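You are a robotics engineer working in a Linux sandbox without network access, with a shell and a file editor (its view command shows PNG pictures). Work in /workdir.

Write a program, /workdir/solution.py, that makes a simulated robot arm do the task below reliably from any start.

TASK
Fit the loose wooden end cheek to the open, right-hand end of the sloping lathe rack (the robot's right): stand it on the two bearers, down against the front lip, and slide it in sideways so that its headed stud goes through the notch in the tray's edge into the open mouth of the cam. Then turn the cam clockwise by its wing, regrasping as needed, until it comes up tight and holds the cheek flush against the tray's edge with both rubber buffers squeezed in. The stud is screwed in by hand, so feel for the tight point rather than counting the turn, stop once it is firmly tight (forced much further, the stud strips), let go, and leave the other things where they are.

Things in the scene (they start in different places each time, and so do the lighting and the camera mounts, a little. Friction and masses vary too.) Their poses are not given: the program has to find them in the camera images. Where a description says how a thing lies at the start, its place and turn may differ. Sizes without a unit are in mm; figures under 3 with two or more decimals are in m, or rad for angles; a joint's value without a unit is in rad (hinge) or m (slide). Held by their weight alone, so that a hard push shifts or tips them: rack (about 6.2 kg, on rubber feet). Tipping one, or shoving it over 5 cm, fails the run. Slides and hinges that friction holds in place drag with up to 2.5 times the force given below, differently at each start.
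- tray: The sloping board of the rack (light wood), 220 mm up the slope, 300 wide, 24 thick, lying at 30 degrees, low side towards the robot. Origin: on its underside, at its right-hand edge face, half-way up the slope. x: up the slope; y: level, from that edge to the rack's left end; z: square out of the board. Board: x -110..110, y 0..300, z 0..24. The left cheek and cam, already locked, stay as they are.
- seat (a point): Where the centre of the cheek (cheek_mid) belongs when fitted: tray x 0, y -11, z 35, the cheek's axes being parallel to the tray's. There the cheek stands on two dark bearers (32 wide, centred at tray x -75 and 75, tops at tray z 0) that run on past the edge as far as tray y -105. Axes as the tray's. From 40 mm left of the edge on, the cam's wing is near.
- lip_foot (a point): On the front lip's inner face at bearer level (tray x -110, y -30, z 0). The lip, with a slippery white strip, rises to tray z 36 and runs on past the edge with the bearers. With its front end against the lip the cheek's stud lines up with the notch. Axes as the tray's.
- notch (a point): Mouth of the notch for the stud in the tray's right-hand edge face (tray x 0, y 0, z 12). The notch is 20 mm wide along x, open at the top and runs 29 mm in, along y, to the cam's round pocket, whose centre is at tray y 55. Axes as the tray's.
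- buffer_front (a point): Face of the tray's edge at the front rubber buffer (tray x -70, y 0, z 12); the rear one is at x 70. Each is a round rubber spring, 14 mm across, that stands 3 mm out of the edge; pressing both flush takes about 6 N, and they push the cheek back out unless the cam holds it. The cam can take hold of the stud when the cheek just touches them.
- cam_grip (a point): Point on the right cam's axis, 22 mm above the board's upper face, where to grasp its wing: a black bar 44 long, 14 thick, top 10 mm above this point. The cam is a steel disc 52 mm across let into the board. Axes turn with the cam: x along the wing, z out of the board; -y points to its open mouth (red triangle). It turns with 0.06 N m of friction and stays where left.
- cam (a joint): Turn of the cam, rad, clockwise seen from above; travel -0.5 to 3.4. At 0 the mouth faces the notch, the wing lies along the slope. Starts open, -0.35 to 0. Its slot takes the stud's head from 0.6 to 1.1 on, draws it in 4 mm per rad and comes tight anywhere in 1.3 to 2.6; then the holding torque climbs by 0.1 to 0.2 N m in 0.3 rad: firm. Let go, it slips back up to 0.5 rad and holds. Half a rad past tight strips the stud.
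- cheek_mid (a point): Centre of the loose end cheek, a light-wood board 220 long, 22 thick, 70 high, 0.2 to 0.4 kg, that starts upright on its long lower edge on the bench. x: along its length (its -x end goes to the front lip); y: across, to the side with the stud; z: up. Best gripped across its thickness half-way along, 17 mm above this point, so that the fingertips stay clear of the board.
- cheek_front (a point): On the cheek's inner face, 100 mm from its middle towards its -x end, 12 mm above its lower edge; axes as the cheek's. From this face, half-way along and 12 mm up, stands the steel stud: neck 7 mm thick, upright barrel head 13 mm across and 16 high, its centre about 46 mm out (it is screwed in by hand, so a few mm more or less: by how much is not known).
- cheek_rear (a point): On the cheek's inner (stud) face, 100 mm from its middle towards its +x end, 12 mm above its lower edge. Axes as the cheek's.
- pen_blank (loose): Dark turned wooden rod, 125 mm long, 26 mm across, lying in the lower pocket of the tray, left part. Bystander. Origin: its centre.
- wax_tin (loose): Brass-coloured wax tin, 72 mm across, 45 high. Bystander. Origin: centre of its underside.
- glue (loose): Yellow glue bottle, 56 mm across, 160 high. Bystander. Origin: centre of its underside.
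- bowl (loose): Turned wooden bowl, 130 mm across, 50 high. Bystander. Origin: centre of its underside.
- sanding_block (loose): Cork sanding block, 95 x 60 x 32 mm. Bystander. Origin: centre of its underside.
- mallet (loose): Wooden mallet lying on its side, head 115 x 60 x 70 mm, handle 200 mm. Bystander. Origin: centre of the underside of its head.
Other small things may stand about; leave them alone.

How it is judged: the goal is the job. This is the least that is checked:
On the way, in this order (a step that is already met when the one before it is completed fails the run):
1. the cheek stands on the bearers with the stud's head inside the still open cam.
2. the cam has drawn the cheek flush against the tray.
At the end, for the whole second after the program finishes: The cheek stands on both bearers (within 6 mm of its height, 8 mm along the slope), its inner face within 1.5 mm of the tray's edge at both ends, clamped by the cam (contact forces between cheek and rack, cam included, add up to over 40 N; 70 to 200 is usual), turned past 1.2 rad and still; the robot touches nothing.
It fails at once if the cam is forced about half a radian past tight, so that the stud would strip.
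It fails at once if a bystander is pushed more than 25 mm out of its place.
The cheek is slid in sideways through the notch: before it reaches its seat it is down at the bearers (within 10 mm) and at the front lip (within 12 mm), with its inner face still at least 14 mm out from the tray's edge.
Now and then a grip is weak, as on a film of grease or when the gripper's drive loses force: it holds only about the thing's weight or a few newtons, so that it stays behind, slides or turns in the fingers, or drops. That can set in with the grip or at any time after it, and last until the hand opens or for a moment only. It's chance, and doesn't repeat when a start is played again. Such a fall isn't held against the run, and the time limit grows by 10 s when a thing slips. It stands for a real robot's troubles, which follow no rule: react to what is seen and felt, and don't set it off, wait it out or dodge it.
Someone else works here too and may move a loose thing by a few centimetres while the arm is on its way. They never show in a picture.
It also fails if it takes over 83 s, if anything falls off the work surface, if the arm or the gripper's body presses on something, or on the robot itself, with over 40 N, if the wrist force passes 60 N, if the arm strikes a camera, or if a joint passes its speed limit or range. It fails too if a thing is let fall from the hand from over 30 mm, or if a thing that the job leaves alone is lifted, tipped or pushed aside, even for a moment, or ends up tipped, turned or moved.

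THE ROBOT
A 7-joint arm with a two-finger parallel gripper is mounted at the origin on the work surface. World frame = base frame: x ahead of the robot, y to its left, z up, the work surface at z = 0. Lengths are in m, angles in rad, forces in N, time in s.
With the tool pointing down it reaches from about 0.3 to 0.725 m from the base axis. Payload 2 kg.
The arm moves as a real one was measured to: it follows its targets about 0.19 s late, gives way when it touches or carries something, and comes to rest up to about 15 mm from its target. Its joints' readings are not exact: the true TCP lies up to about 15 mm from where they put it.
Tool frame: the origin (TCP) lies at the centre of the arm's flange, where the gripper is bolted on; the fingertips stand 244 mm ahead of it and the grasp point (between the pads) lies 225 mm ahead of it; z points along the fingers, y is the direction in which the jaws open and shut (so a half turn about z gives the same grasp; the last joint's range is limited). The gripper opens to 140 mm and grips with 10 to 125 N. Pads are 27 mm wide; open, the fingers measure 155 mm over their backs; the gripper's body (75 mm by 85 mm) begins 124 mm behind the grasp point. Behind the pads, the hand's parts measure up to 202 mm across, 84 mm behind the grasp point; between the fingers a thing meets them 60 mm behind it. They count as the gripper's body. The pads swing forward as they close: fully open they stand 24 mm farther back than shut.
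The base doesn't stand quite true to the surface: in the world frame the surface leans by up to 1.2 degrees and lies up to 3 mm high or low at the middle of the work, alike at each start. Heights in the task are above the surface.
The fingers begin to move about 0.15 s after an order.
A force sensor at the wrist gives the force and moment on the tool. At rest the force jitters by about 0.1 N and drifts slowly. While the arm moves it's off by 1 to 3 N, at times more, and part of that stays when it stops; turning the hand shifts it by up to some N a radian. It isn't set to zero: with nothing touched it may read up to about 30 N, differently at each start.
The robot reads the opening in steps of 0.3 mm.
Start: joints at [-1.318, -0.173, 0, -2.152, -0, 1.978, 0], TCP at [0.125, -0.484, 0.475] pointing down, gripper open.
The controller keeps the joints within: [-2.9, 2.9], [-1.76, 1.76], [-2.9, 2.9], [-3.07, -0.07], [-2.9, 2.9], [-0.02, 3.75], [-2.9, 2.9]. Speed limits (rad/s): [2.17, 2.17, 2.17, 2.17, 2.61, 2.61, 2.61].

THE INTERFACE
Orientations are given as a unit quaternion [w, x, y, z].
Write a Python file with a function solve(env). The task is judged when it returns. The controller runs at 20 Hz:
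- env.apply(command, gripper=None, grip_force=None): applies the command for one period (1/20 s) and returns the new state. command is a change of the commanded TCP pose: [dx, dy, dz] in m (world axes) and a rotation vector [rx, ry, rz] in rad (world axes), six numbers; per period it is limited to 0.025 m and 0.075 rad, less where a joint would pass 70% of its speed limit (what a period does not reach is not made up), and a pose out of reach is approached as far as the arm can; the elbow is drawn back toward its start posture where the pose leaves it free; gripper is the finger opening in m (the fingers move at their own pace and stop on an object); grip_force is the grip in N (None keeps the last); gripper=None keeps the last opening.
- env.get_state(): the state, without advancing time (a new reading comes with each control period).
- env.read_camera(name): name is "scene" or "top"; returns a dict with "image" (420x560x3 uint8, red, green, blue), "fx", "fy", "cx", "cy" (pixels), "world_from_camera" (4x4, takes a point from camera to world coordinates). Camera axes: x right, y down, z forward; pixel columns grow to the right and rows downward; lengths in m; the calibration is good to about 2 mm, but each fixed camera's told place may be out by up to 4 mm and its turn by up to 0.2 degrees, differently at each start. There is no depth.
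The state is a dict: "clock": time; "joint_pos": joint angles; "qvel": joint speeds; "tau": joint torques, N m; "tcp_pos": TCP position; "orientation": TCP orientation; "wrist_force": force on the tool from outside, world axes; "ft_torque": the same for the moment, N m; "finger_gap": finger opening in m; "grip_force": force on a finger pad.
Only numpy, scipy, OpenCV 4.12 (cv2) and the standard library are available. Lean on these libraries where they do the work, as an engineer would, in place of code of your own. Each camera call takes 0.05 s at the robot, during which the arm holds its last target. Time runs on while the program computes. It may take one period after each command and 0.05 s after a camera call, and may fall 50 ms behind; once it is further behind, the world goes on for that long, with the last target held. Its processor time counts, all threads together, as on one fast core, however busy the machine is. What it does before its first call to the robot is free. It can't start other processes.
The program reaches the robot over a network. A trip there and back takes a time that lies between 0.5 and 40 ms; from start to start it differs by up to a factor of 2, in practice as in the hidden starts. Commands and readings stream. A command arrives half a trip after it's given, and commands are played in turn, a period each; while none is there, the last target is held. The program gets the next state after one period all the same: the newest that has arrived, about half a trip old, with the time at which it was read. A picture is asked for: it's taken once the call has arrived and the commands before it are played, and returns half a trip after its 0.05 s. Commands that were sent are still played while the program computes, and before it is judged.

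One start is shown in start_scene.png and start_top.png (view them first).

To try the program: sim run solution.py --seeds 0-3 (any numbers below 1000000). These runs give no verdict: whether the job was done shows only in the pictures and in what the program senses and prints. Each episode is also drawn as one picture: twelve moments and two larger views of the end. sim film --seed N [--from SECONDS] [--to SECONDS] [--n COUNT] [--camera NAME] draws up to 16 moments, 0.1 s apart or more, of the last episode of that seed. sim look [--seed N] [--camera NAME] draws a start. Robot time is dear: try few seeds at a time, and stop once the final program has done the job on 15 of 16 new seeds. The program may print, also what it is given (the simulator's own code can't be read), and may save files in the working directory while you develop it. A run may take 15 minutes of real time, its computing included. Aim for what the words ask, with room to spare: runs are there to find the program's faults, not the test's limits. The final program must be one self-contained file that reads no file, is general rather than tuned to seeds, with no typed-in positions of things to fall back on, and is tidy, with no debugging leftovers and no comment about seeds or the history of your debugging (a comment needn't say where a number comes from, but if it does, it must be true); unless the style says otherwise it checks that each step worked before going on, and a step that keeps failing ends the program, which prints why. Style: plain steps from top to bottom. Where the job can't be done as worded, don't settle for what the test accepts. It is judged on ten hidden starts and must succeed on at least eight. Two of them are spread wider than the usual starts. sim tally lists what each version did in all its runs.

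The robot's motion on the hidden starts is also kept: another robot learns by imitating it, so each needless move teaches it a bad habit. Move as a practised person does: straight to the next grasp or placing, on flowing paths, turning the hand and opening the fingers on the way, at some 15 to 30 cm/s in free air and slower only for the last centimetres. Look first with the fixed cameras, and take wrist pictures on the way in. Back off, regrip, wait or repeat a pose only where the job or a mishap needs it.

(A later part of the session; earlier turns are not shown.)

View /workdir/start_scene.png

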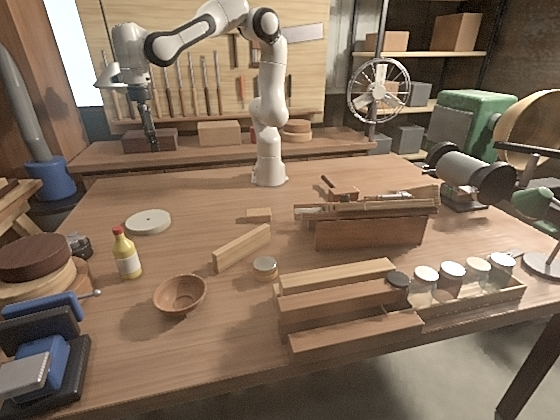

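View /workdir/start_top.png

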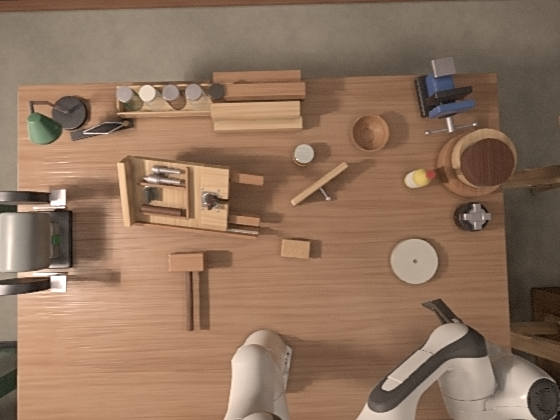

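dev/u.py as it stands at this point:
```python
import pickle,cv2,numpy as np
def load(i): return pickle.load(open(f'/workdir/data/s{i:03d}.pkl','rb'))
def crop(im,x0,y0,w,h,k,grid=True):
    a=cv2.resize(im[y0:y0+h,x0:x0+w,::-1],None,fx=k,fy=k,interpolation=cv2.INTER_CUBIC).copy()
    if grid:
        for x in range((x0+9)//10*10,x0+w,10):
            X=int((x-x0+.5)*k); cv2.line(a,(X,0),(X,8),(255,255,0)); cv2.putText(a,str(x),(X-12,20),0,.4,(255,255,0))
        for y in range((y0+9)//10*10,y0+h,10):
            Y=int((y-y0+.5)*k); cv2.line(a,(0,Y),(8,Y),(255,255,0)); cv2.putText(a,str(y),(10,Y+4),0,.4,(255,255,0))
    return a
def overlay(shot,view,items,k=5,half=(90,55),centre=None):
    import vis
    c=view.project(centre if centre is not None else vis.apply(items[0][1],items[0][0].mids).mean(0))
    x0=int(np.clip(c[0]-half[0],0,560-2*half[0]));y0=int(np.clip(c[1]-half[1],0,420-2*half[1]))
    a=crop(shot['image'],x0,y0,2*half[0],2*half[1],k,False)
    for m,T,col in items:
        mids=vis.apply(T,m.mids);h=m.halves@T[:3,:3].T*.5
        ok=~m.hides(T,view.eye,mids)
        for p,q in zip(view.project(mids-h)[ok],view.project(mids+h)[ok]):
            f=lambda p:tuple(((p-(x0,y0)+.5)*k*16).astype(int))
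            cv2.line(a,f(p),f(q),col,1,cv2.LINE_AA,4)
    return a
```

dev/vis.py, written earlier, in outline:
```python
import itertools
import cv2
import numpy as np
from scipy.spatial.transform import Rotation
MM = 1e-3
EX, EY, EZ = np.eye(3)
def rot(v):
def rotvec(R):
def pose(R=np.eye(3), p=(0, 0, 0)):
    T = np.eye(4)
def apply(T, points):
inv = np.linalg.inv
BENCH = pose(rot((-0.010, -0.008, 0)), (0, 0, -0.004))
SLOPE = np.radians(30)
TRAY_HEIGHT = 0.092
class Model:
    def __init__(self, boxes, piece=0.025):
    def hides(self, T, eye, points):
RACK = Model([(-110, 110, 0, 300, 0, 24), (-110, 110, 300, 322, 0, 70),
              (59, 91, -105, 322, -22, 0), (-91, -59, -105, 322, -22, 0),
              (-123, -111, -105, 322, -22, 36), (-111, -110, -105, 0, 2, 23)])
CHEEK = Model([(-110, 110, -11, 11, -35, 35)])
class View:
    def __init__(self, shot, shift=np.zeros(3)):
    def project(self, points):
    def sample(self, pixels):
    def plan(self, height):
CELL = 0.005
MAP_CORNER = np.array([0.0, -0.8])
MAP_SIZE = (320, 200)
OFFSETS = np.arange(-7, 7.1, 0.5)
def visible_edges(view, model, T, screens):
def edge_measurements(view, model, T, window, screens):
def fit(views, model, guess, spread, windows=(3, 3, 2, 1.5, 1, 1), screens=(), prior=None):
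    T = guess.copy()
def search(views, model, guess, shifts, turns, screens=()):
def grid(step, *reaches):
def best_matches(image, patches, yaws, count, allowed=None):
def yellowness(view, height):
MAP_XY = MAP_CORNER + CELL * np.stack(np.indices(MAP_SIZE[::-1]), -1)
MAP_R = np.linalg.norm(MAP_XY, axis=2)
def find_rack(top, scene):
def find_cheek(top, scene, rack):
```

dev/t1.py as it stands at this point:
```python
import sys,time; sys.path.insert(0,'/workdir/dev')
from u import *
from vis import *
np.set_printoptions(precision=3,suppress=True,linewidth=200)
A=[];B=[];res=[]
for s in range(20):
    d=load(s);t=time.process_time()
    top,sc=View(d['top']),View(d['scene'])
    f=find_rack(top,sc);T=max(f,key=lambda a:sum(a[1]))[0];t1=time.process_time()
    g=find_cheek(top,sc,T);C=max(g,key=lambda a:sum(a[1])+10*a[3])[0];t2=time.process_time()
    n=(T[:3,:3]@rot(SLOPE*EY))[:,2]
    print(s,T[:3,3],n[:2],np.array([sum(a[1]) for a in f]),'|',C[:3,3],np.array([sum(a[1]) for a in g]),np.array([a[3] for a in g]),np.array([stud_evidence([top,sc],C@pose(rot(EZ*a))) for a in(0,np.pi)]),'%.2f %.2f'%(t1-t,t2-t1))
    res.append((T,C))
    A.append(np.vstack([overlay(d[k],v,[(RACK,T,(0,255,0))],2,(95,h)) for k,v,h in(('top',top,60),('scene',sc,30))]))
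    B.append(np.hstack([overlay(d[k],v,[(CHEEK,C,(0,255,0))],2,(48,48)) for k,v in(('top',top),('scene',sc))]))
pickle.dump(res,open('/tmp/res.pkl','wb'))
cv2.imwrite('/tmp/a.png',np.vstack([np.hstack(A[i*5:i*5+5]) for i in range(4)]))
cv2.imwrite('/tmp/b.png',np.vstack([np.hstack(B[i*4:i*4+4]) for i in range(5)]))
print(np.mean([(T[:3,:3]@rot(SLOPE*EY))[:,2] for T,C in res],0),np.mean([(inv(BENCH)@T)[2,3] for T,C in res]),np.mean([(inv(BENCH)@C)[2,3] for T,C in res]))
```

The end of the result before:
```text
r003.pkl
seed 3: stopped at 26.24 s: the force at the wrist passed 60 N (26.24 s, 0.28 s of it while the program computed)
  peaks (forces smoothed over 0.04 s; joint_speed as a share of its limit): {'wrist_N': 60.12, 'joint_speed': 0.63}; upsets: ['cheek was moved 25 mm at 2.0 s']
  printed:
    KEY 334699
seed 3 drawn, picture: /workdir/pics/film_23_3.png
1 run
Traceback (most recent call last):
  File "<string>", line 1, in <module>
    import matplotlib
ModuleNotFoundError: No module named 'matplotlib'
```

```bash
cd /workdir; cat >> dev/u.py <<'E'
from scipy.spatial.transform import Rotation as Ro
def run(i): return pickle.load(open(f'/workdir/data/r{i:03d}.pkl','rb'))
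COL=[(0,0,220),(0,160,0),(220,0,0),(0,150,200),(200,0,200),(160,160,0),(0,0,0)]
def plot(t,panels,tags=None,W=1700,H=230):
    out=[]
    X=(60+(t-t[0])/(t[-1]-t[0])*(W-70))
    for name,Y in panels:
        Y=np.array(Y,float).reshape(len(t),-1);a=np.full((H,W,3),255,np.uint8)
        lo,hi=np.nanmin(Y),np.nanmax(Y)+1e-9
        st=10**np.floor(np.log10((hi-lo)/3));st*=(5 if (hi-lo)/st>25 else 2 if (hi-lo)/st>10 else 1)
        f=lambda y:H-10-(y-lo)/(hi-lo)*(H-25)
        for y in np.arange(np.ceil(lo/st),hi/st)*st:
            cv2.line(a,(55,int(f(y))),(W,int(f(y))),(215,)*3);cv2.putText(a,'%.3g'%y,(2,int(f(y))+4),0,.4,(0,0,0))
        for x in np.arange(np.ceil(t[0]),t[-1]):
            xx=int(np.interp(x,t,X));cv2.line(a,(xx,0),(xx,H),(230,)*3);cv2.putText(a,'%g'%x,(xx,H-1),0,.35,(0,0,0))
        if tags:
            for i in range(1,len(t)):
                if tags[i]!=tags[i-1]: cv2.line(a,(int(X[i]),0),(int(X[i]),H),(120,)*3);cv2.putText(a,tags[i],(int(X[i]),24),0,.4,(0,0,0))
        for k in range(Y.shape[1]): cv2.polylines(a,[(np.c_[X,f(Y[:,k])]*16).astype(np.int32)],False,COL[k],1,cv2.LINE_AA,4)
        cv2.putText(a,name,(60,11),0,.45,(0,0,0));out.append(a)
    return np.vstack(out)
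def arrays(r):
    rows=r['rows'];g=lambda k:np.array([x[k] for x in rows])
    R=Ro.from_quat(g('orientation'),scalar_first=True).as_matrix()
    return g,R,g('tcp_pos')+.225*R[:,:,2]
E
cat > dev/p1.py <<'E'
import sys; sys.path.insert(0,'/workdir/dev')
from u import *
r=run(int(sys.argv[1]));g,R,P=arrays(r);K=r['kept']['rack'];Rk=K[:3,:3]
t=g('clock');sent=g('sent');goal=g('goal')
m=(t>=float(sys.argv[2]))&(t<=float(sys.argv[3])) if len(sys.argv)>2 else t>-1
F=g('wrist_force')-g('zero')[:,:3];M=g('ft_torque')-g('zero')[:,3:]
if not np.any(g('zero')[0]): z=~g('zero').any(1);F[z]-=F[0].copy();M[z]-=M[0].copy()
pan=[('pos tray mm',(P-K[:3,3])@Rk*1e3),('sent-at mm',(sent[:,:3,3]-P)@Rk*1e3),('rot sent-at deg',np.degrees(Ro.from_matrix(sent[:,:3,:3]@R.transpose(0,2,1)).as_rotvec())@Rk),('rot goal-at deg',np.clip(np.degrees(Ro.from_matrix(goal[:,:3,:3]@R.transpose(0,2,1)).as_rotvec())@Rk,-4,4)),('F tray',np.clip(F@Rk,-25,25)),('M at grasp pt',np.clip((M-np.cross(.225*R[:,:,2],F))@Rk,-1,1)),('q',g('joint_pos')),('gap, grip',np.c_[g('finger_gap')*1e3,g('grip_force')])]
cv2.imwrite('/tmp/a.png',plot(t[m],[(a,b[m]) for a,b in pan],list(g('tag')[m])))
E
python3 dev/p1.py 3; python3 - <<'E'
import sys; sys.path.insert(0,'dev')
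from u import *
from vis import *
r=run(3);out=[]
for tag,n,i,sh,st in r['shots']:
    R=Ro.from_quat(st['orientation'],scalar_first=True).as_matrix();G=pose(R,st['tcp_pos']+.225*R[:,2])
    print(tag,n,st['clock'])
    if tag in('pre','closed','hover','in','released','overwing'):
        out.append(overlay(sh,View(sh),[(CHEEK,G@inv(pose(rot(np.pi*EX),(0,0,.017))),(0,255,0))],4,(58,62),centre=G[:3,3]-.03*R[:,2]))
cv2.imwrite('/tmp/b.png',np.vstack([np.hstack(out[i:i+4]) for i in(0,4,8)]))
E
```

View /tmp/a.png

View /tmp/b.png

```text
start top 0.0667
start scene 0.15
pre top 4.0167
pre scene 4.1
atgrasp top 5.4833
atgrasp scene 5.5667
closed top 6.85
closed scene 6.9333
hover top 10.3667
hover scene 10.45
down top 13.2333
down scene 13.3167
lip top 17.65
lip scene 17.7333
in top 22.6667
in scene 22.75
released top 23.8333
released scene 23.9167
overwing top 25.6
overwing scene 25.6833
```

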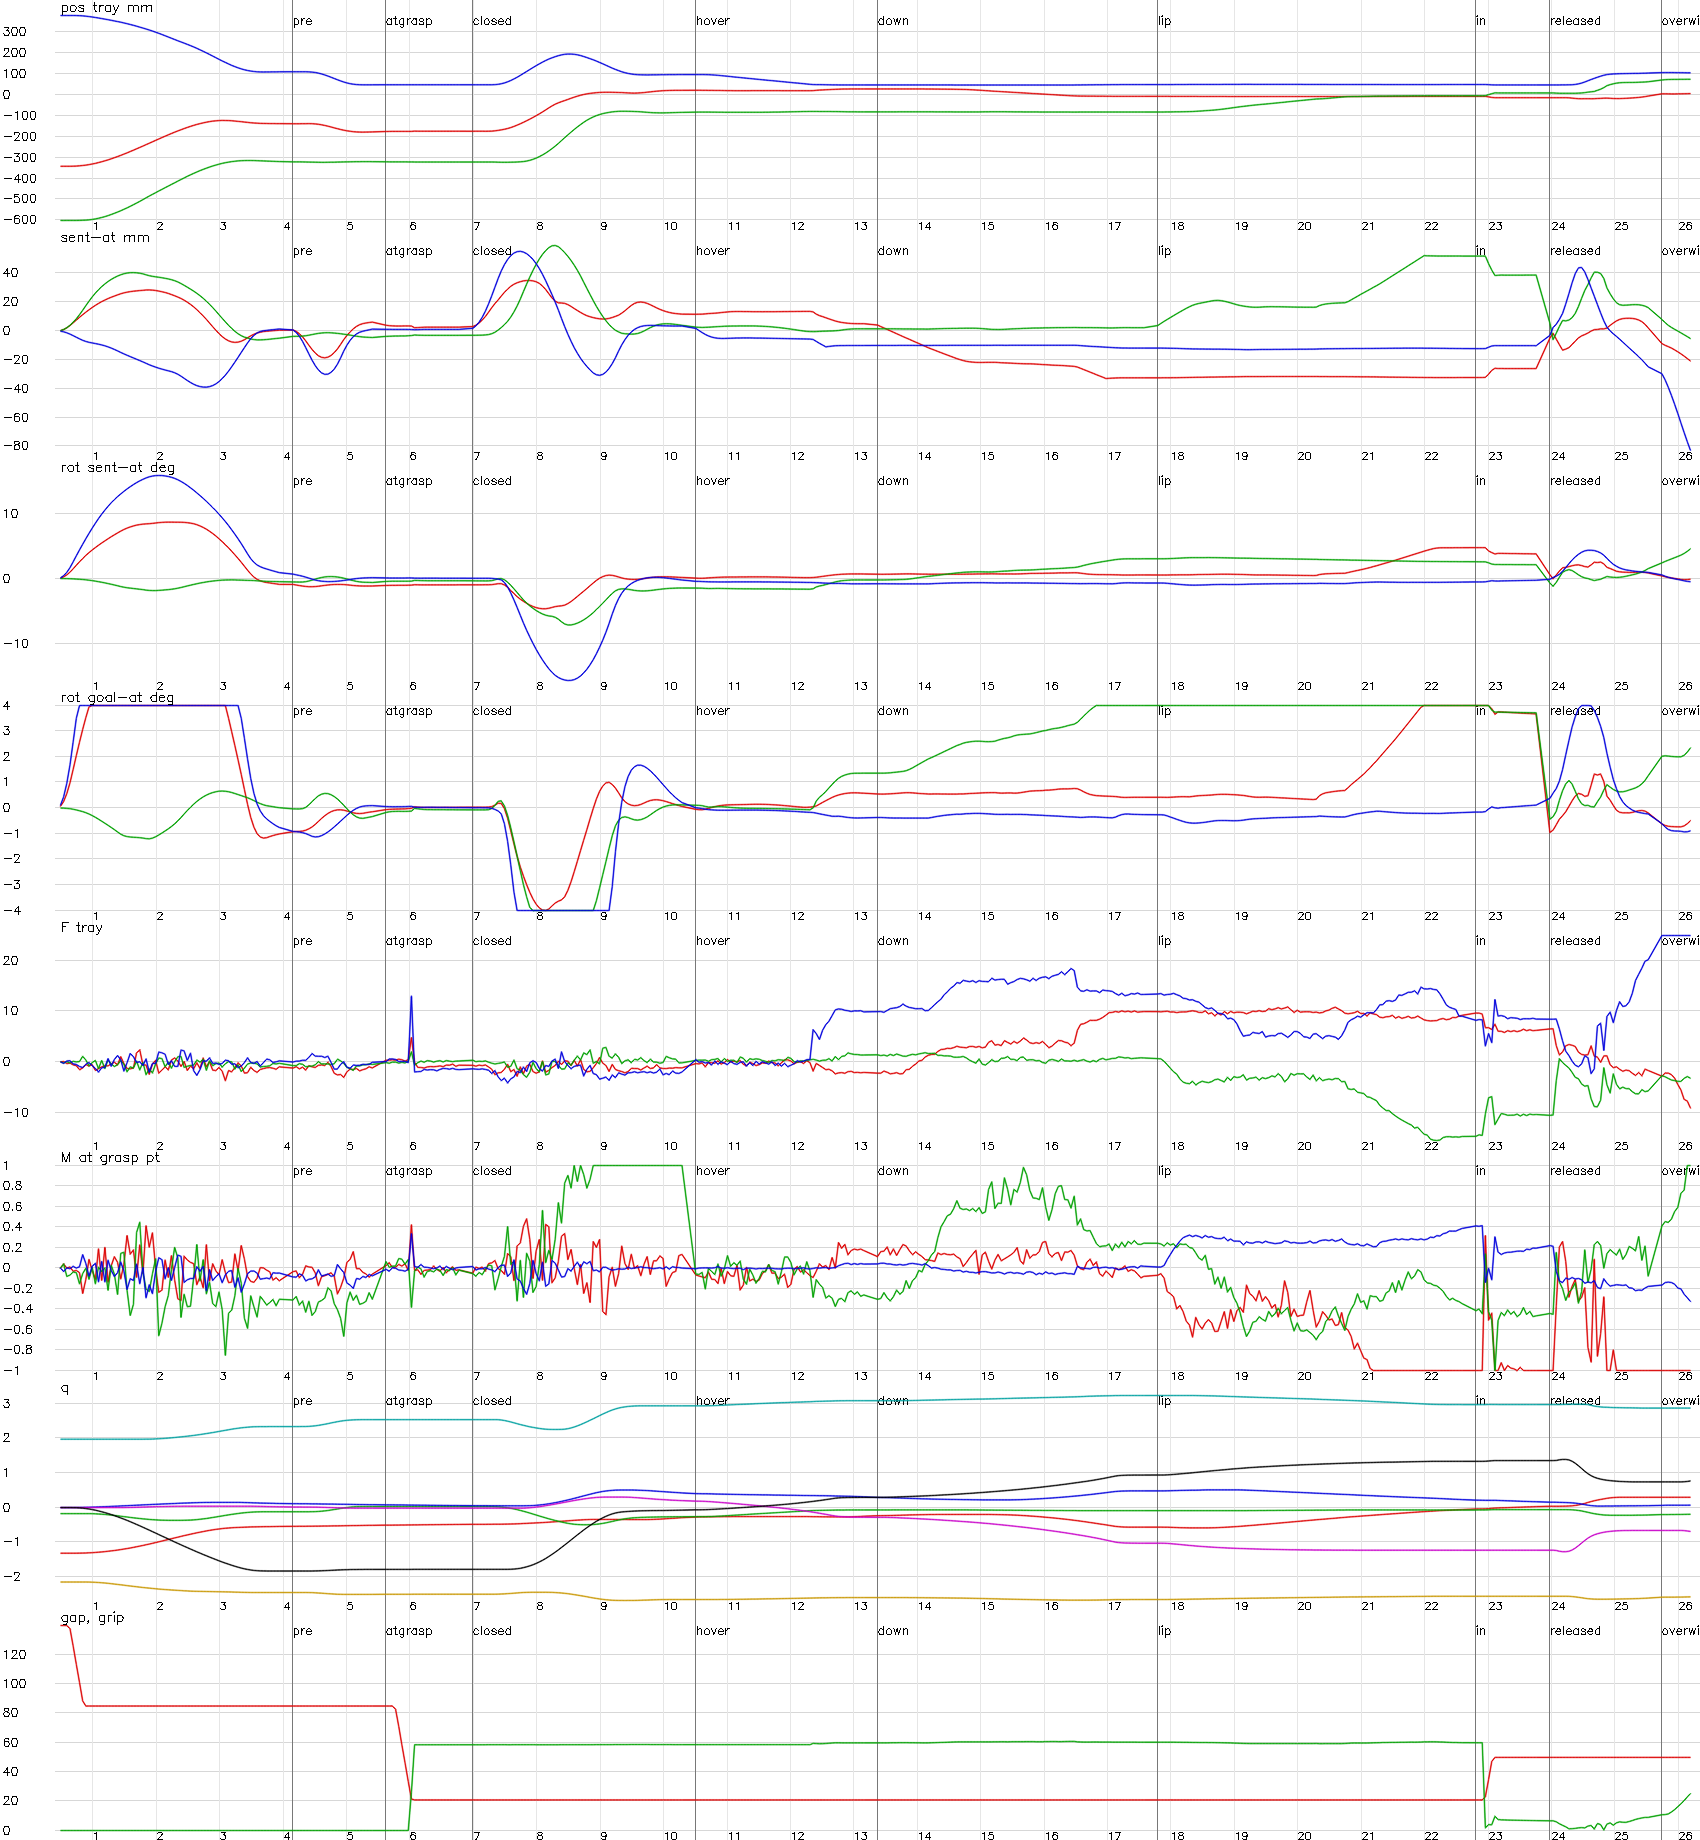

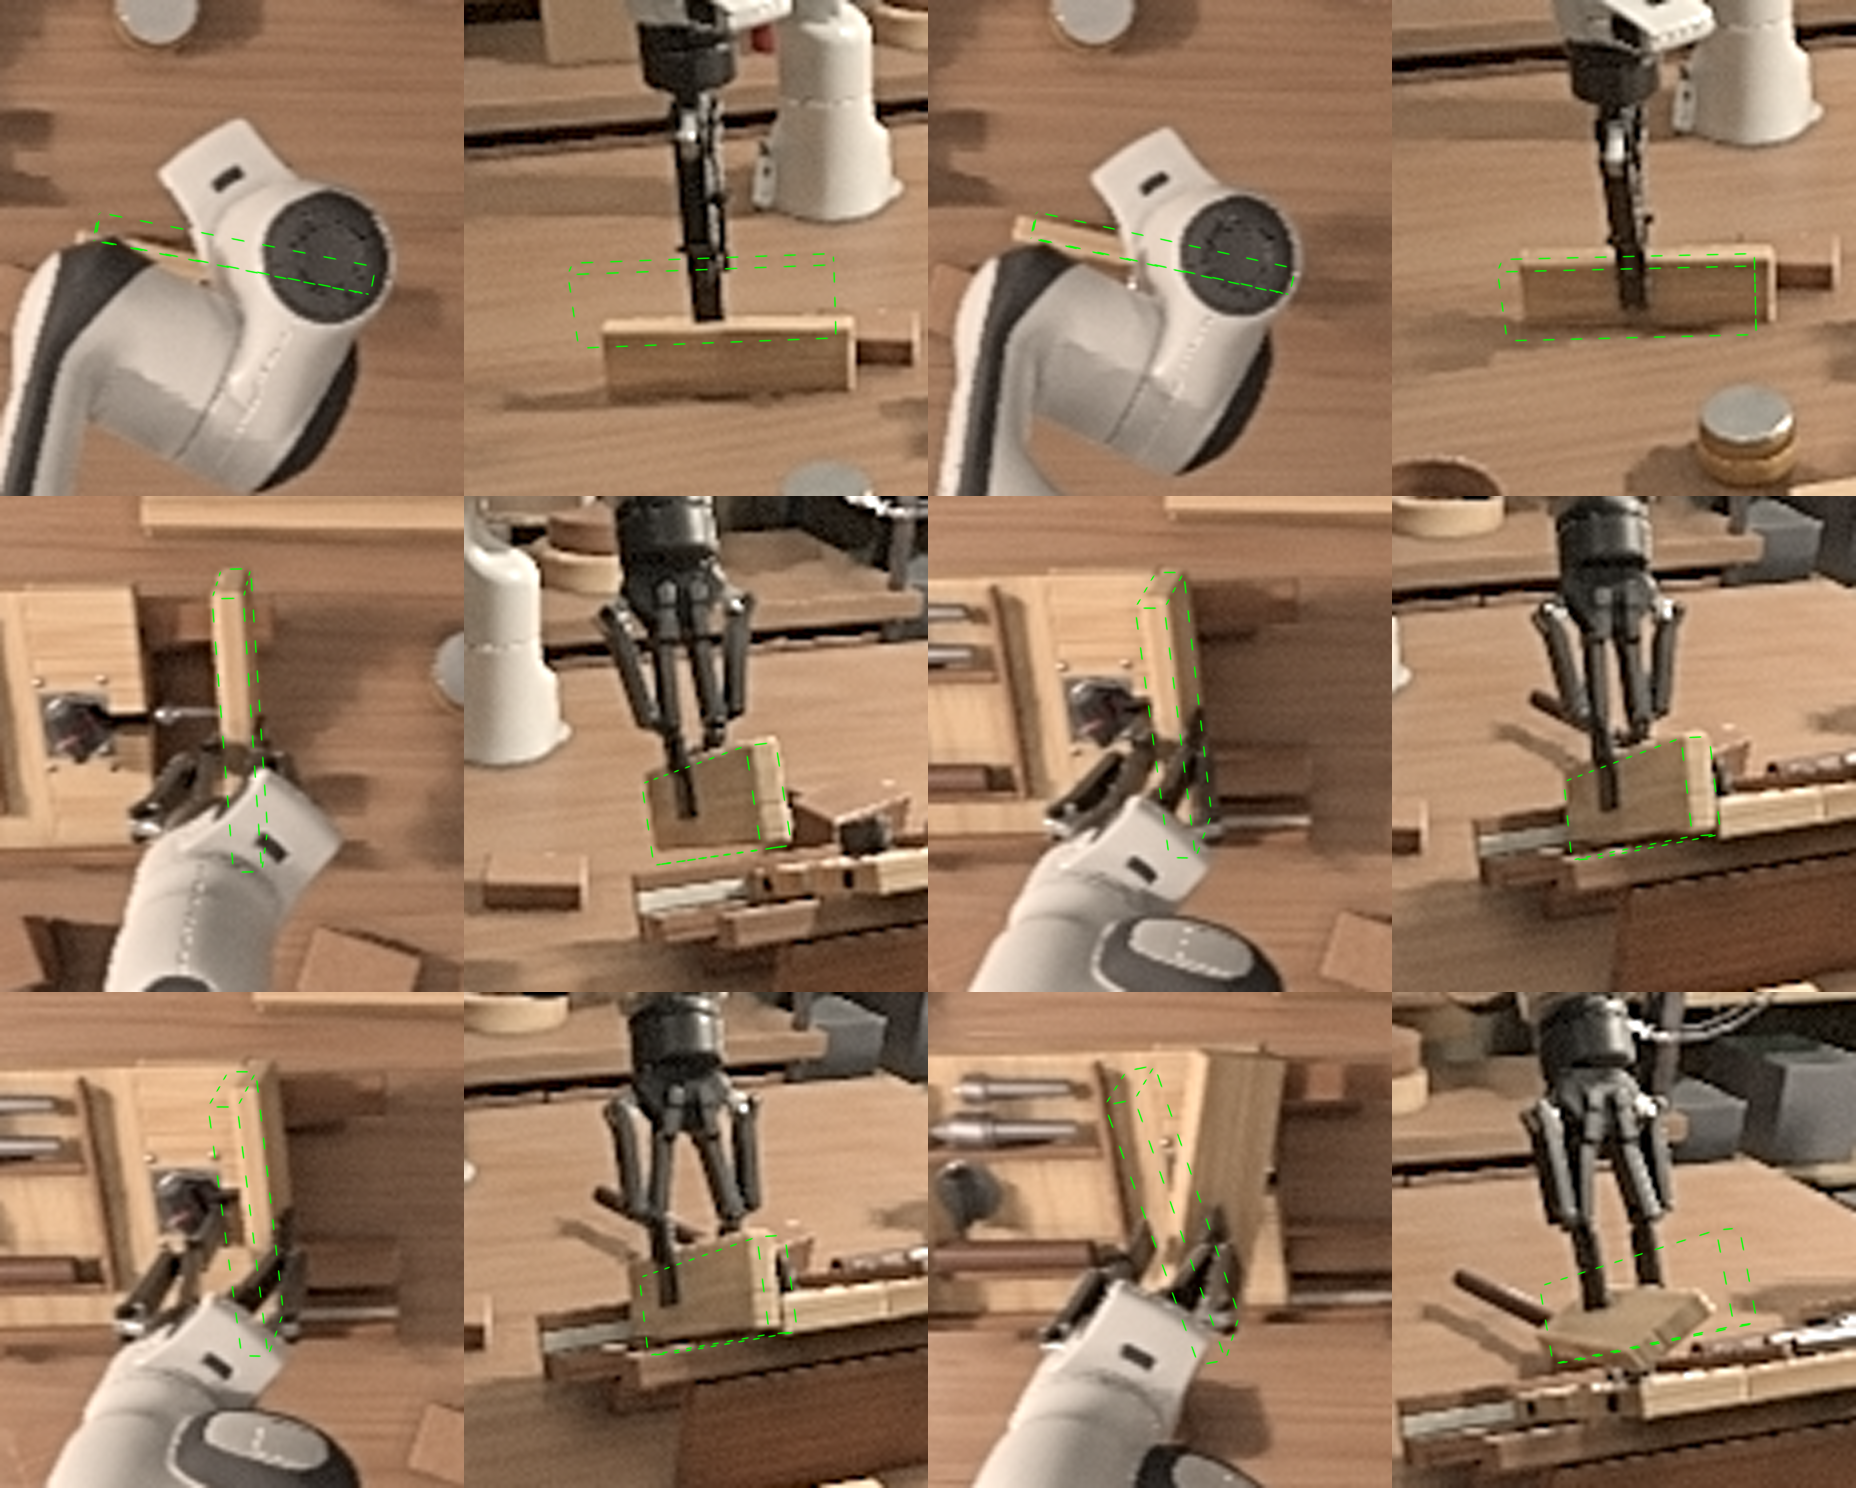

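```bash
cd /workdir; cat > dev/kin.py <<'E'
from vis import *
DH=[(0,.333,0),(0,0,-1),(0,.316,1),(.0825,0,1),(-.0825,.384,-1),(0,0,1),(.088,.107,1)]
def fk(q):
    T=np.eye(4);F=[]
    for (a,d,al),x in zip(DH,q):
        T=T@pose(rot(EX*al*np.pi/2),(a,0,0))@pose(rot(EZ*x),(0,0,d));F.append(T)
    return F
def jac(q):
    F=fk(q);E=F[-1]
    return E,np.array([np.r_[np.cross(f[:3,2],E[:3,3]-f[:3,3]),f[:3,2]] for f in F]).T
q0=np.array([-1.318,-0.173,0,-2.152,0,1.978,0])
E
cat > dev/id.py <<'E'
import sys; sys.path.insert(0,'/workdir/dev')
from u import *
from kin import *
np.set_printoptions(precision=3,suppress=True,linewidth=200)
r=run(3);g,R,P=arrays(r);t=g('clock');Q=g('joint_pos');sent=g('sent')
F=g('wrist_force');M=g('ft_torque')
loc=lambda V:np.einsum('nji,nj->ni',R,V)
m=t<12.2
cv2.imwrite('/tmp/a.png',plot(t[m],[('F world',(F-F[0])[m]),('F tool',(loc(F)-loc(F)[0])[m]),('M world',M[m]),('M tool',loc(M)[m]),('Mz tool',loc(M)[m,2]),('qd',g('qvel')[m])],list(g('tag')[m])))
print(F[0],M[0],np.diff(t)[:20])
# replay of target IK
best=[]
for k in (0,.005,.01,.02,.05,.1):
  for lam in (1e-4,2.5e-3):
    q=q0.copy();out=[]
    for S in sent:
        T=S@pose(p=(0,0,-.225))
        for it in range(3):
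            E,J=jac(q);e=np.r_[T[:3,3]-E[:3,3],rotvec(T[:3,:3]@E[:3,:3].T)]
            q=q+J.T@np.linalg.solve(J@J.T+lam*np.eye(6),e)+(np.eye(7)-np.linalg.pinv(J)@J)@(q0-q)*k*(it==0)
        out.append(q)
    out=np.array(out);print(k,lam,*[(out-Q)[np.searchsorted(t,x)] for x in(6.5,10.3,12.2,24.9)])
for x in(6.5,10.3,12.2,24.9):print(Q[np.searchsorted(t,x)])
E
python3 dev/id.py
```

View /tmp/a.png

```text
[ 6.623 -0.045  0.788] [-0.007 -0.078  0.053] [0.05 0.05 0.05 0.05 0.05 0.05 0.05 0.05 0.05 0.05 0.05 0.05 0.05 0.05 0.05 0.05 0.05 0.05 0.05 0.05]
0 0.0001 [-0.157 -0.005  0.157 -0.003 -0.026  0.009  0.029] [-0.37  -0.059  0.424  0.04   0.411 -0.027 -0.29 ] [-0.673 -0.017  0.739  0.031  0.408  0.031 -0.305] [-0.898 -0.173  1.094  0.015  1.154  0.032 -0.865]
0 0.0025 [-0.157 -0.005  0.157 -0.003 -0.026  0.009  0.029] [-0.37  -0.059  0.424  0.04   0.411 -0.027 -0.29 ] [-0.667 -0.019  0.734  0.03   0.414  0.03  -0.31 ] [-0.898 -0.173  1.093  0.015  1.153  0.032 -0.865]
0.005 0.0001 [-0.207 -0.005  0.207 -0.003 -0.029  0.009  0.031] [-0.369 -0.059  0.422  0.04   0.409 -0.027 -0.289] [-0.628 -0.01   0.686  0.028  0.355  0.034 -0.264] [-0.775 -0.105  0.932 -0.002  0.87   0.059 -0.657]
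0.005 0.0025 [-0.207 -0.005  0.207 -0.003 -0.029  0.009  0.031] [-0.368 -0.059  0.422  0.04   0.409 -0.027 -0.289] [-0.622 -0.011  0.68   0.027  0.361  0.033 -0.269] [-0.775 -0.105  0.932 -0.002  0.87   0.059 -0.657]
0.01 0.0001 [-0.248 -0.004  0.247 -0.003 -0.03   0.009  0.032] [-0.346 -0.052  0.398  0.037  0.383 -0.021 -0.269] [-0.569 -0.001  0.616  0.025  0.291  0.037 -0.215] [-0.731 -0.087  0.875 -0.004  0.782  0.063 -0.592]
0.01 0.0025 [-0.248 -0.004  0.247 -0.003 -0.03   0.009  0.032] [-0.346 -0.052  0.398  0.037  0.383 -0.021 -0.269] [-0.563 -0.003  0.611  0.024  0.297  0.036 -0.22 ] [-0.733 -0.088  0.877 -0.004  0.785  0.063 -0.594]
0.02 0.0001 [-0.306 -0.004  0.306 -0.003 -0.033  0.009  0.034] [-0.284 -0.037  0.329  0.03   0.31  -0.009 -0.216] [-0.466  0.01   0.496  0.022  0.195  0.039 -0.141] [-0.713 -0.081  0.851 -0.005  0.747  0.063 -0.566]
0.02 0.0025 [-0.306 -0.004  0.306 -0.003 -0.033  0.009  0.034] [-0.284 -0.037  0.329  0.03   0.31  -0.009 -0.216] [-0.461  0.009  0.492  0.021  0.2    0.039 -0.146] [-0.716 -0.082  0.855 -0.005  0.753  0.063 -0.571]
0.05 0.0001 [-0.384 -0.003  0.383 -0.003 -0.037  0.009  0.037] [-0.161 -0.013  0.189  0.019  0.169  0.009 -0.113] [-0.353  0.019  0.368  0.021  0.107  0.04  -0.074] [-0.706 -0.078  0.842 -0.005  0.734  0.064 -0.557]
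0.05 0.0025 [-0.384 -0.003  0.383 -0.003 -0.037  0.009  0.037] [-0.161 -0.013  0.189  0.019  0.169  0.009 -0.113] [-0.349  0.018  0.365  0.021  0.112  0.04  -0.078] [-0.708 -0.079  0.845 -0.005  0.739  0.063 -0.56 ]
0.1 0.0001 [-0.411 -0.003  0.41  -0.003 -0.039  0.009  0.038] [-0.113 -0.006  0.134  0.016  0.115  0.014 -0.073] [-0.337  0.02   0.35   0.021  0.096  0.04  -0.065] [-0.701 -0.076  0.836 -0.005  0.725  0.064 -0.55 ]
0.1 0.0025 [-0.411 -0.003  0.41  -0.003 -0.039  0.009  0.038] [-0.113 -0.006  0.134  0.016  0.115  0.014 -0.073] [-0.334  0.019  0.347  0.021  0.1    0.04  -0.069] [-0.703 -0.077  0.837 -0.005  0.728  0.064 -0.552]
[-0.491  0.03   0.063 -2.504 -0.016  2.544 -1.785]
[-0.272 -0.262  0.404 -2.656  0.186  2.943 -0.064]
[-0.259 -0.1    0.35  -2.619 -0.093  3.055  0.148]
[ 0.282 -0.221  0.046 -2.646 -0.687  2.895  0.78 ]
```

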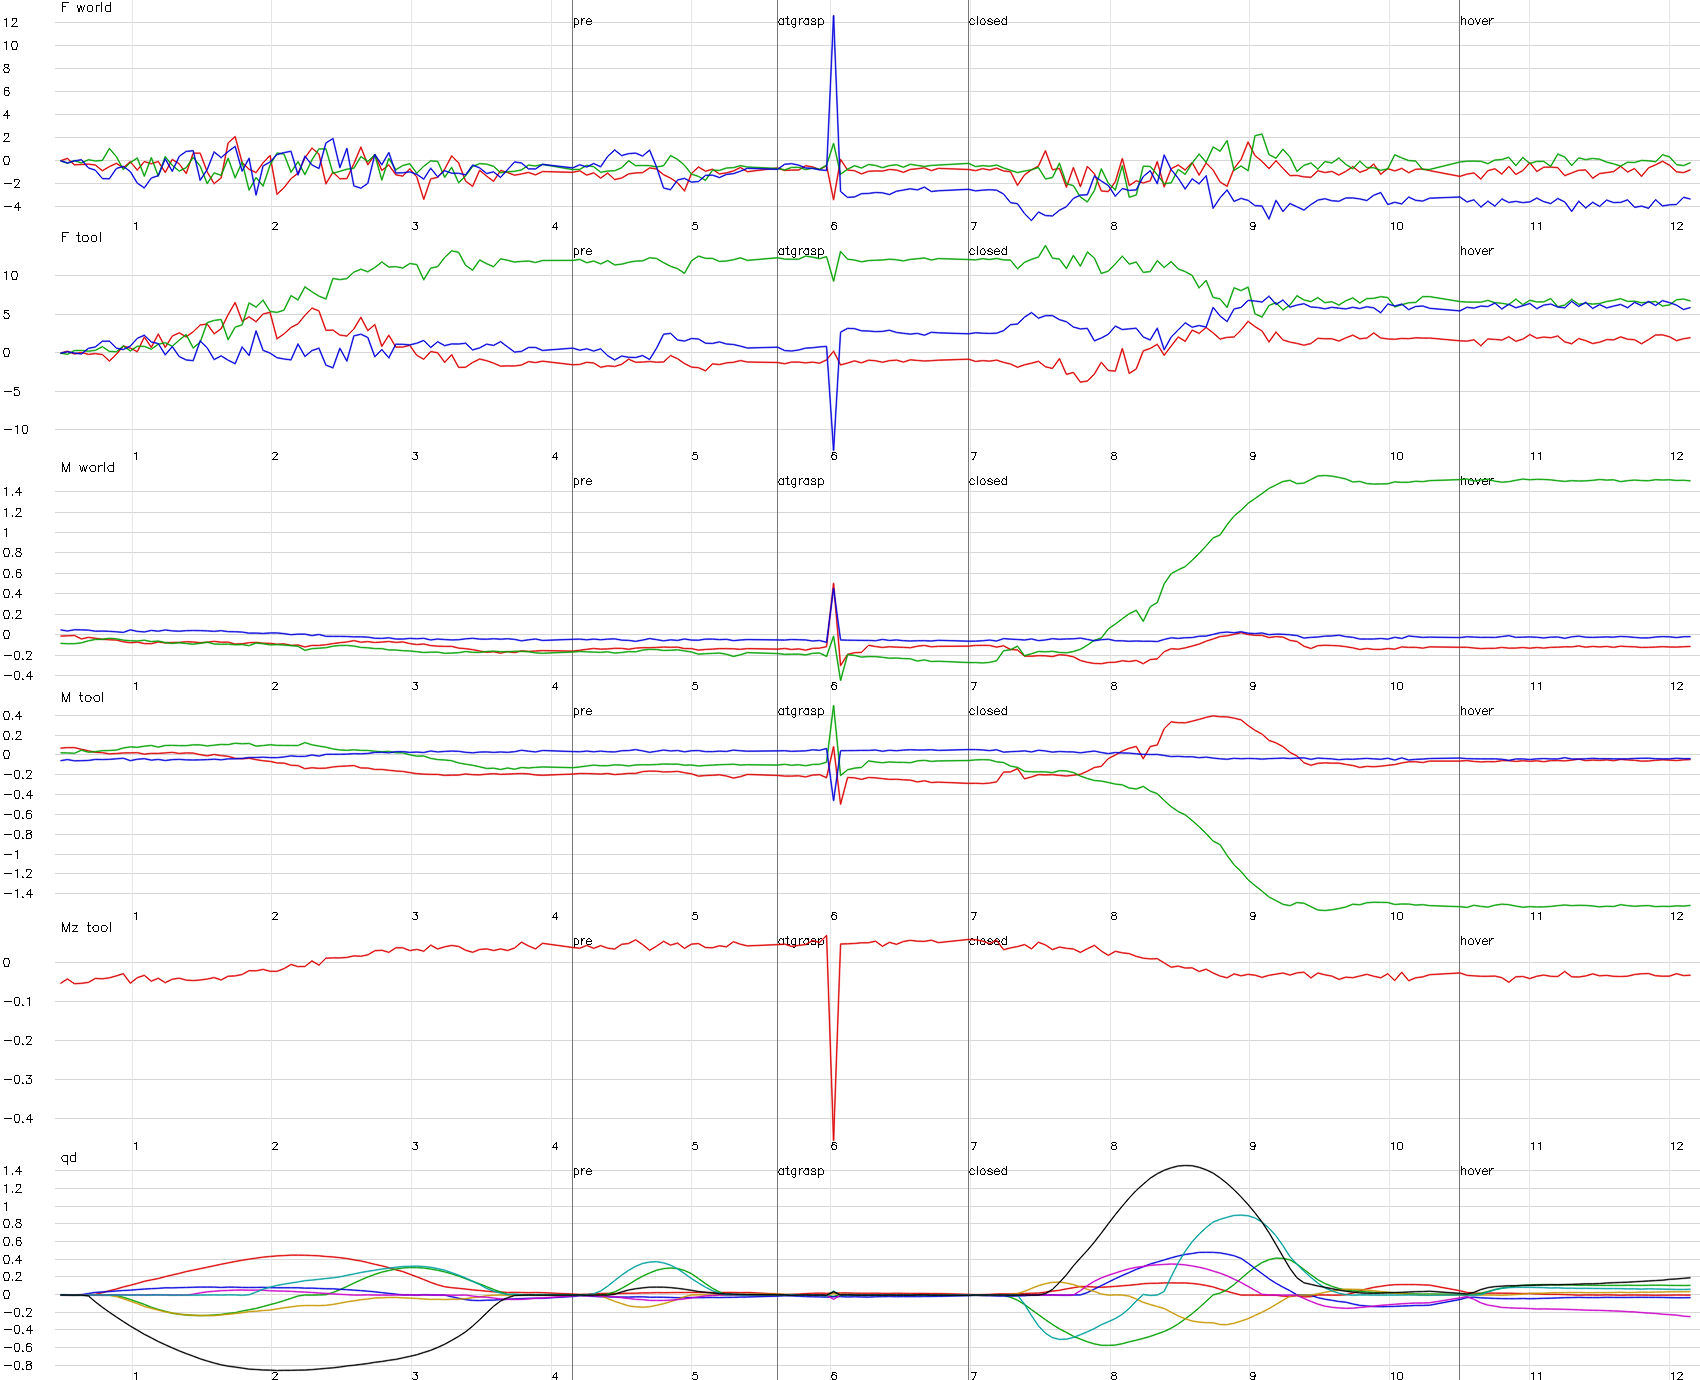

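```bash
cd /workdir; cat > dev/id2.py <<'E'
import sys; sys.path.insert(0,'/workdir/dev')
from u import *
from kin import *
from scipy.optimize import least_squares
np.set_printoptions(precision=3,suppress=True,linewidth=200)
r=run(3);g,R,P=arrays(r);t=g('clock');Q=g('joint_pos');sent=g('sent');Rk=r['kept']['rack'][:3,:3]
F=g('wrist_force');M=g('ft_torque')
def replay(w,its=2):
    q=q0.copy();out=[]
    for S in sent:
        T=S@pose(p=(0,0,-.225))
        for it in range(its):
            E,J=jac(q);e=np.r_[T[:3,3]-E[:3,3],rotvec(T[:3,:3]@E[:3,:3].T)]
            Ji=np.linalg.pinv(J)
            q=q+Ji@e+(np.eye(7)-Ji@J)@((q0-q)*w)*(it==0)
        out.append(q)
    return np.array(out)
for k in(.02,.05,.1,.2,.4):
    o=replay(np.eye(7)[2]*k);print(k,*[(o-Q)[np.searchsorted(t,x)] for x in(6.5,10.3,12.2,17.5,22.6)],np.std((o[:-4]-Q[4:])[:,2]))
i0=np.searchsorted(t,11.8)
for x in (13.2,17.5,20,22.6,23.6,26.1):
    i=np.searchsorted(t,x);dF=(F[i-2:i+1].mean(0)-F[i0-8:i0].mean(0))@Rk;dM=(M[i]-M[i0])@Rk
    T=sent[i]@pose(p=(0,0,-.225))
    print(x,'F',dF,'M',dM,'flange off',(T[:3,3]-g('tcp_pos')[i])@Rk*1e3,'rot',rotvec(T[:3,:3]@R[i].T)@Rk,'pos',(P[i]-r['kept']['rack'][:3,3])@Rk*1e3)
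for q in (Q[i0],Q[-60]):
    E,J=jac(q);K=J.T@np.diag([400,400,400,15,15,15])@J+np.diag([40,30,50,25,35,25,10])
    B=np.kron(np.eye(2),Rk);print(B.T@np.linalg.inv(J@np.linalg.inv(K)@J.T)@B)
E
python3 dev/id2.py
```

```text
0.02 [-0.031 -0.006  0.032 -0.003 -0.021  0.009  0.025] [-0.121 -0.007  0.143  0.016  0.124  0.013 -0.08 ] [-0.223  0.027  0.224  0.022  0.023  0.04  -0.009] [-0.148  0.003  0.177 -0.071  0.22   0.017 -0.184] [-0.859  0.034  0.924 -0.01   0.041  0.07   0.042] 0.29795868642138523
0.05 [ 0.037 -0.006 -0.036 -0.003 -0.018  0.009  0.023] [ 0.052  0.012 -0.057  0.009 -0.065  0.025  0.06 ] [ 0.077  0.037 -0.102  0.026 -0.122  0.036  0.103] [ 0.367  0.038 -0.384 -0.004 -0.154 -0.027  0.131] [ 0.218  0.056 -0.153 -0.002 -0.008  0.044  0.075] 0.12180504019383512
0.1 [ 0.061 -0.006 -0.06  -0.003 -0.017  0.009  0.022] [ 0.199  0.021 -0.227  0.008 -0.218  0.026  0.173] [ 0.24   0.039 -0.275  0.029 -0.185  0.033  0.151] [ 0.432  0.039 -0.449 -0.002 -0.166 -0.03   0.141] [ 0.26   0.056 -0.194 -0.002 -0.009  0.043  0.075] 0.13304608294304193
0.2 [ 0.064 -0.006 -0.063 -0.003 -0.017  0.009  0.022] [ 0.315  0.025 -0.36   0.009 -0.332  0.024  0.257] [ 0.296  0.04  -0.334  0.03  -0.205  0.032  0.167] [ 0.456  0.039 -0.474 -0.001 -0.171 -0.031  0.145] [ 0.276  0.056 -0.21  -0.002 -0.009  0.043  0.075] 0.14299873523670423
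0.4 [ 0.064 -0.006 -0.063 -0.003 -0.017  0.009  0.022] [ 0.353  0.025 -0.404  0.011 -0.368  0.022  0.283] [ 0.305  0.04  -0.344  0.03  -0.208  0.032  0.169] [ 0.464  0.039 -0.482 -0.    -0.172 -0.031  0.146] [ 0.281  0.056 -0.215 -0.002 -0.009  0.043  0.076] 0.15016042413340003
13.2 F [-1.867  1.078 10.269] M [0.412 0.13  0.052] flange off [  3.25   -1.064 -10.059] rot [ 0.012 -0.004 -0.014] pos [ 28.131 -81.457  47.078]
17.5 F [10.216  0.462 13.739] M [ 0.07  -2.242  0.06 ] flange off [-20.509   0.24  -11.201] rot [ 0.01   0.053 -0.012] pos [ -7.35  -82.232  48.881]
20 F [10.216 -2.738  6.172] M [-0.996 -2.929  0.222] flange off [-19.79   14.768 -12.013] rot [ 0.009  0.052 -0.014] pos [ -8.253 -27.499  49.677]
22.6 F [  9.587 -15.075   9.055] M [-4.882 -2.721  0.354] flange off [-22.036  33.376 -10.982] rot [ 0.083  0.045 -0.009] pos [-7.559 -4.393 49.256]
23.6 F [  6.547 -10.842   8.767] M [-3.499 -1.975  0.127] flange off [-17.632  23.827  -9.321] rot [ 0.067  0.037 -0.005] pos [-13.753   8.799  47.207]
26.1 F [-6.624 -3.632 47.458] M [-2.585  2.532 -0.287] flange off [ -2.672  -3.313 -76.733] rot [-0.003  0.073 -0.008] pos [  5.4    74.223 105.186]
[[  851.724   322.048  -442.492  -295.297    35.47     -8.01 ]
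 [  322.048  1633.207 -1182.613 -1030.313  -136.718   -55.916]
 [ -442.492 -1182.613  2283.247  1106.411   256.996    36.618]
 [ -295.297 -1030.313  1106.411   983.894   130.707    36.459]
 [   35.47   -136.718   256.996   130.707    85.953     4.714]
 [   -8.01    -55.916    36.618    36.459     4.714    24.679]]
[[1706.402  141.204 1462.927   20.554  848.511  -14.808]
 [ 141.204  684.565   41.653  -63.806   64.153  -23.576]
 [1462.927   41.653 3372.376   17.828 1284.923  -37.283]
 [  20.554  -63.806   17.828   53.704   15.071    4.277]
 [ 848.511   64.153 1284.923   15.071  664.006  -15.756]
 [ -14.808  -23.576  -37.283    4.277  -15.756   23.999]]
```

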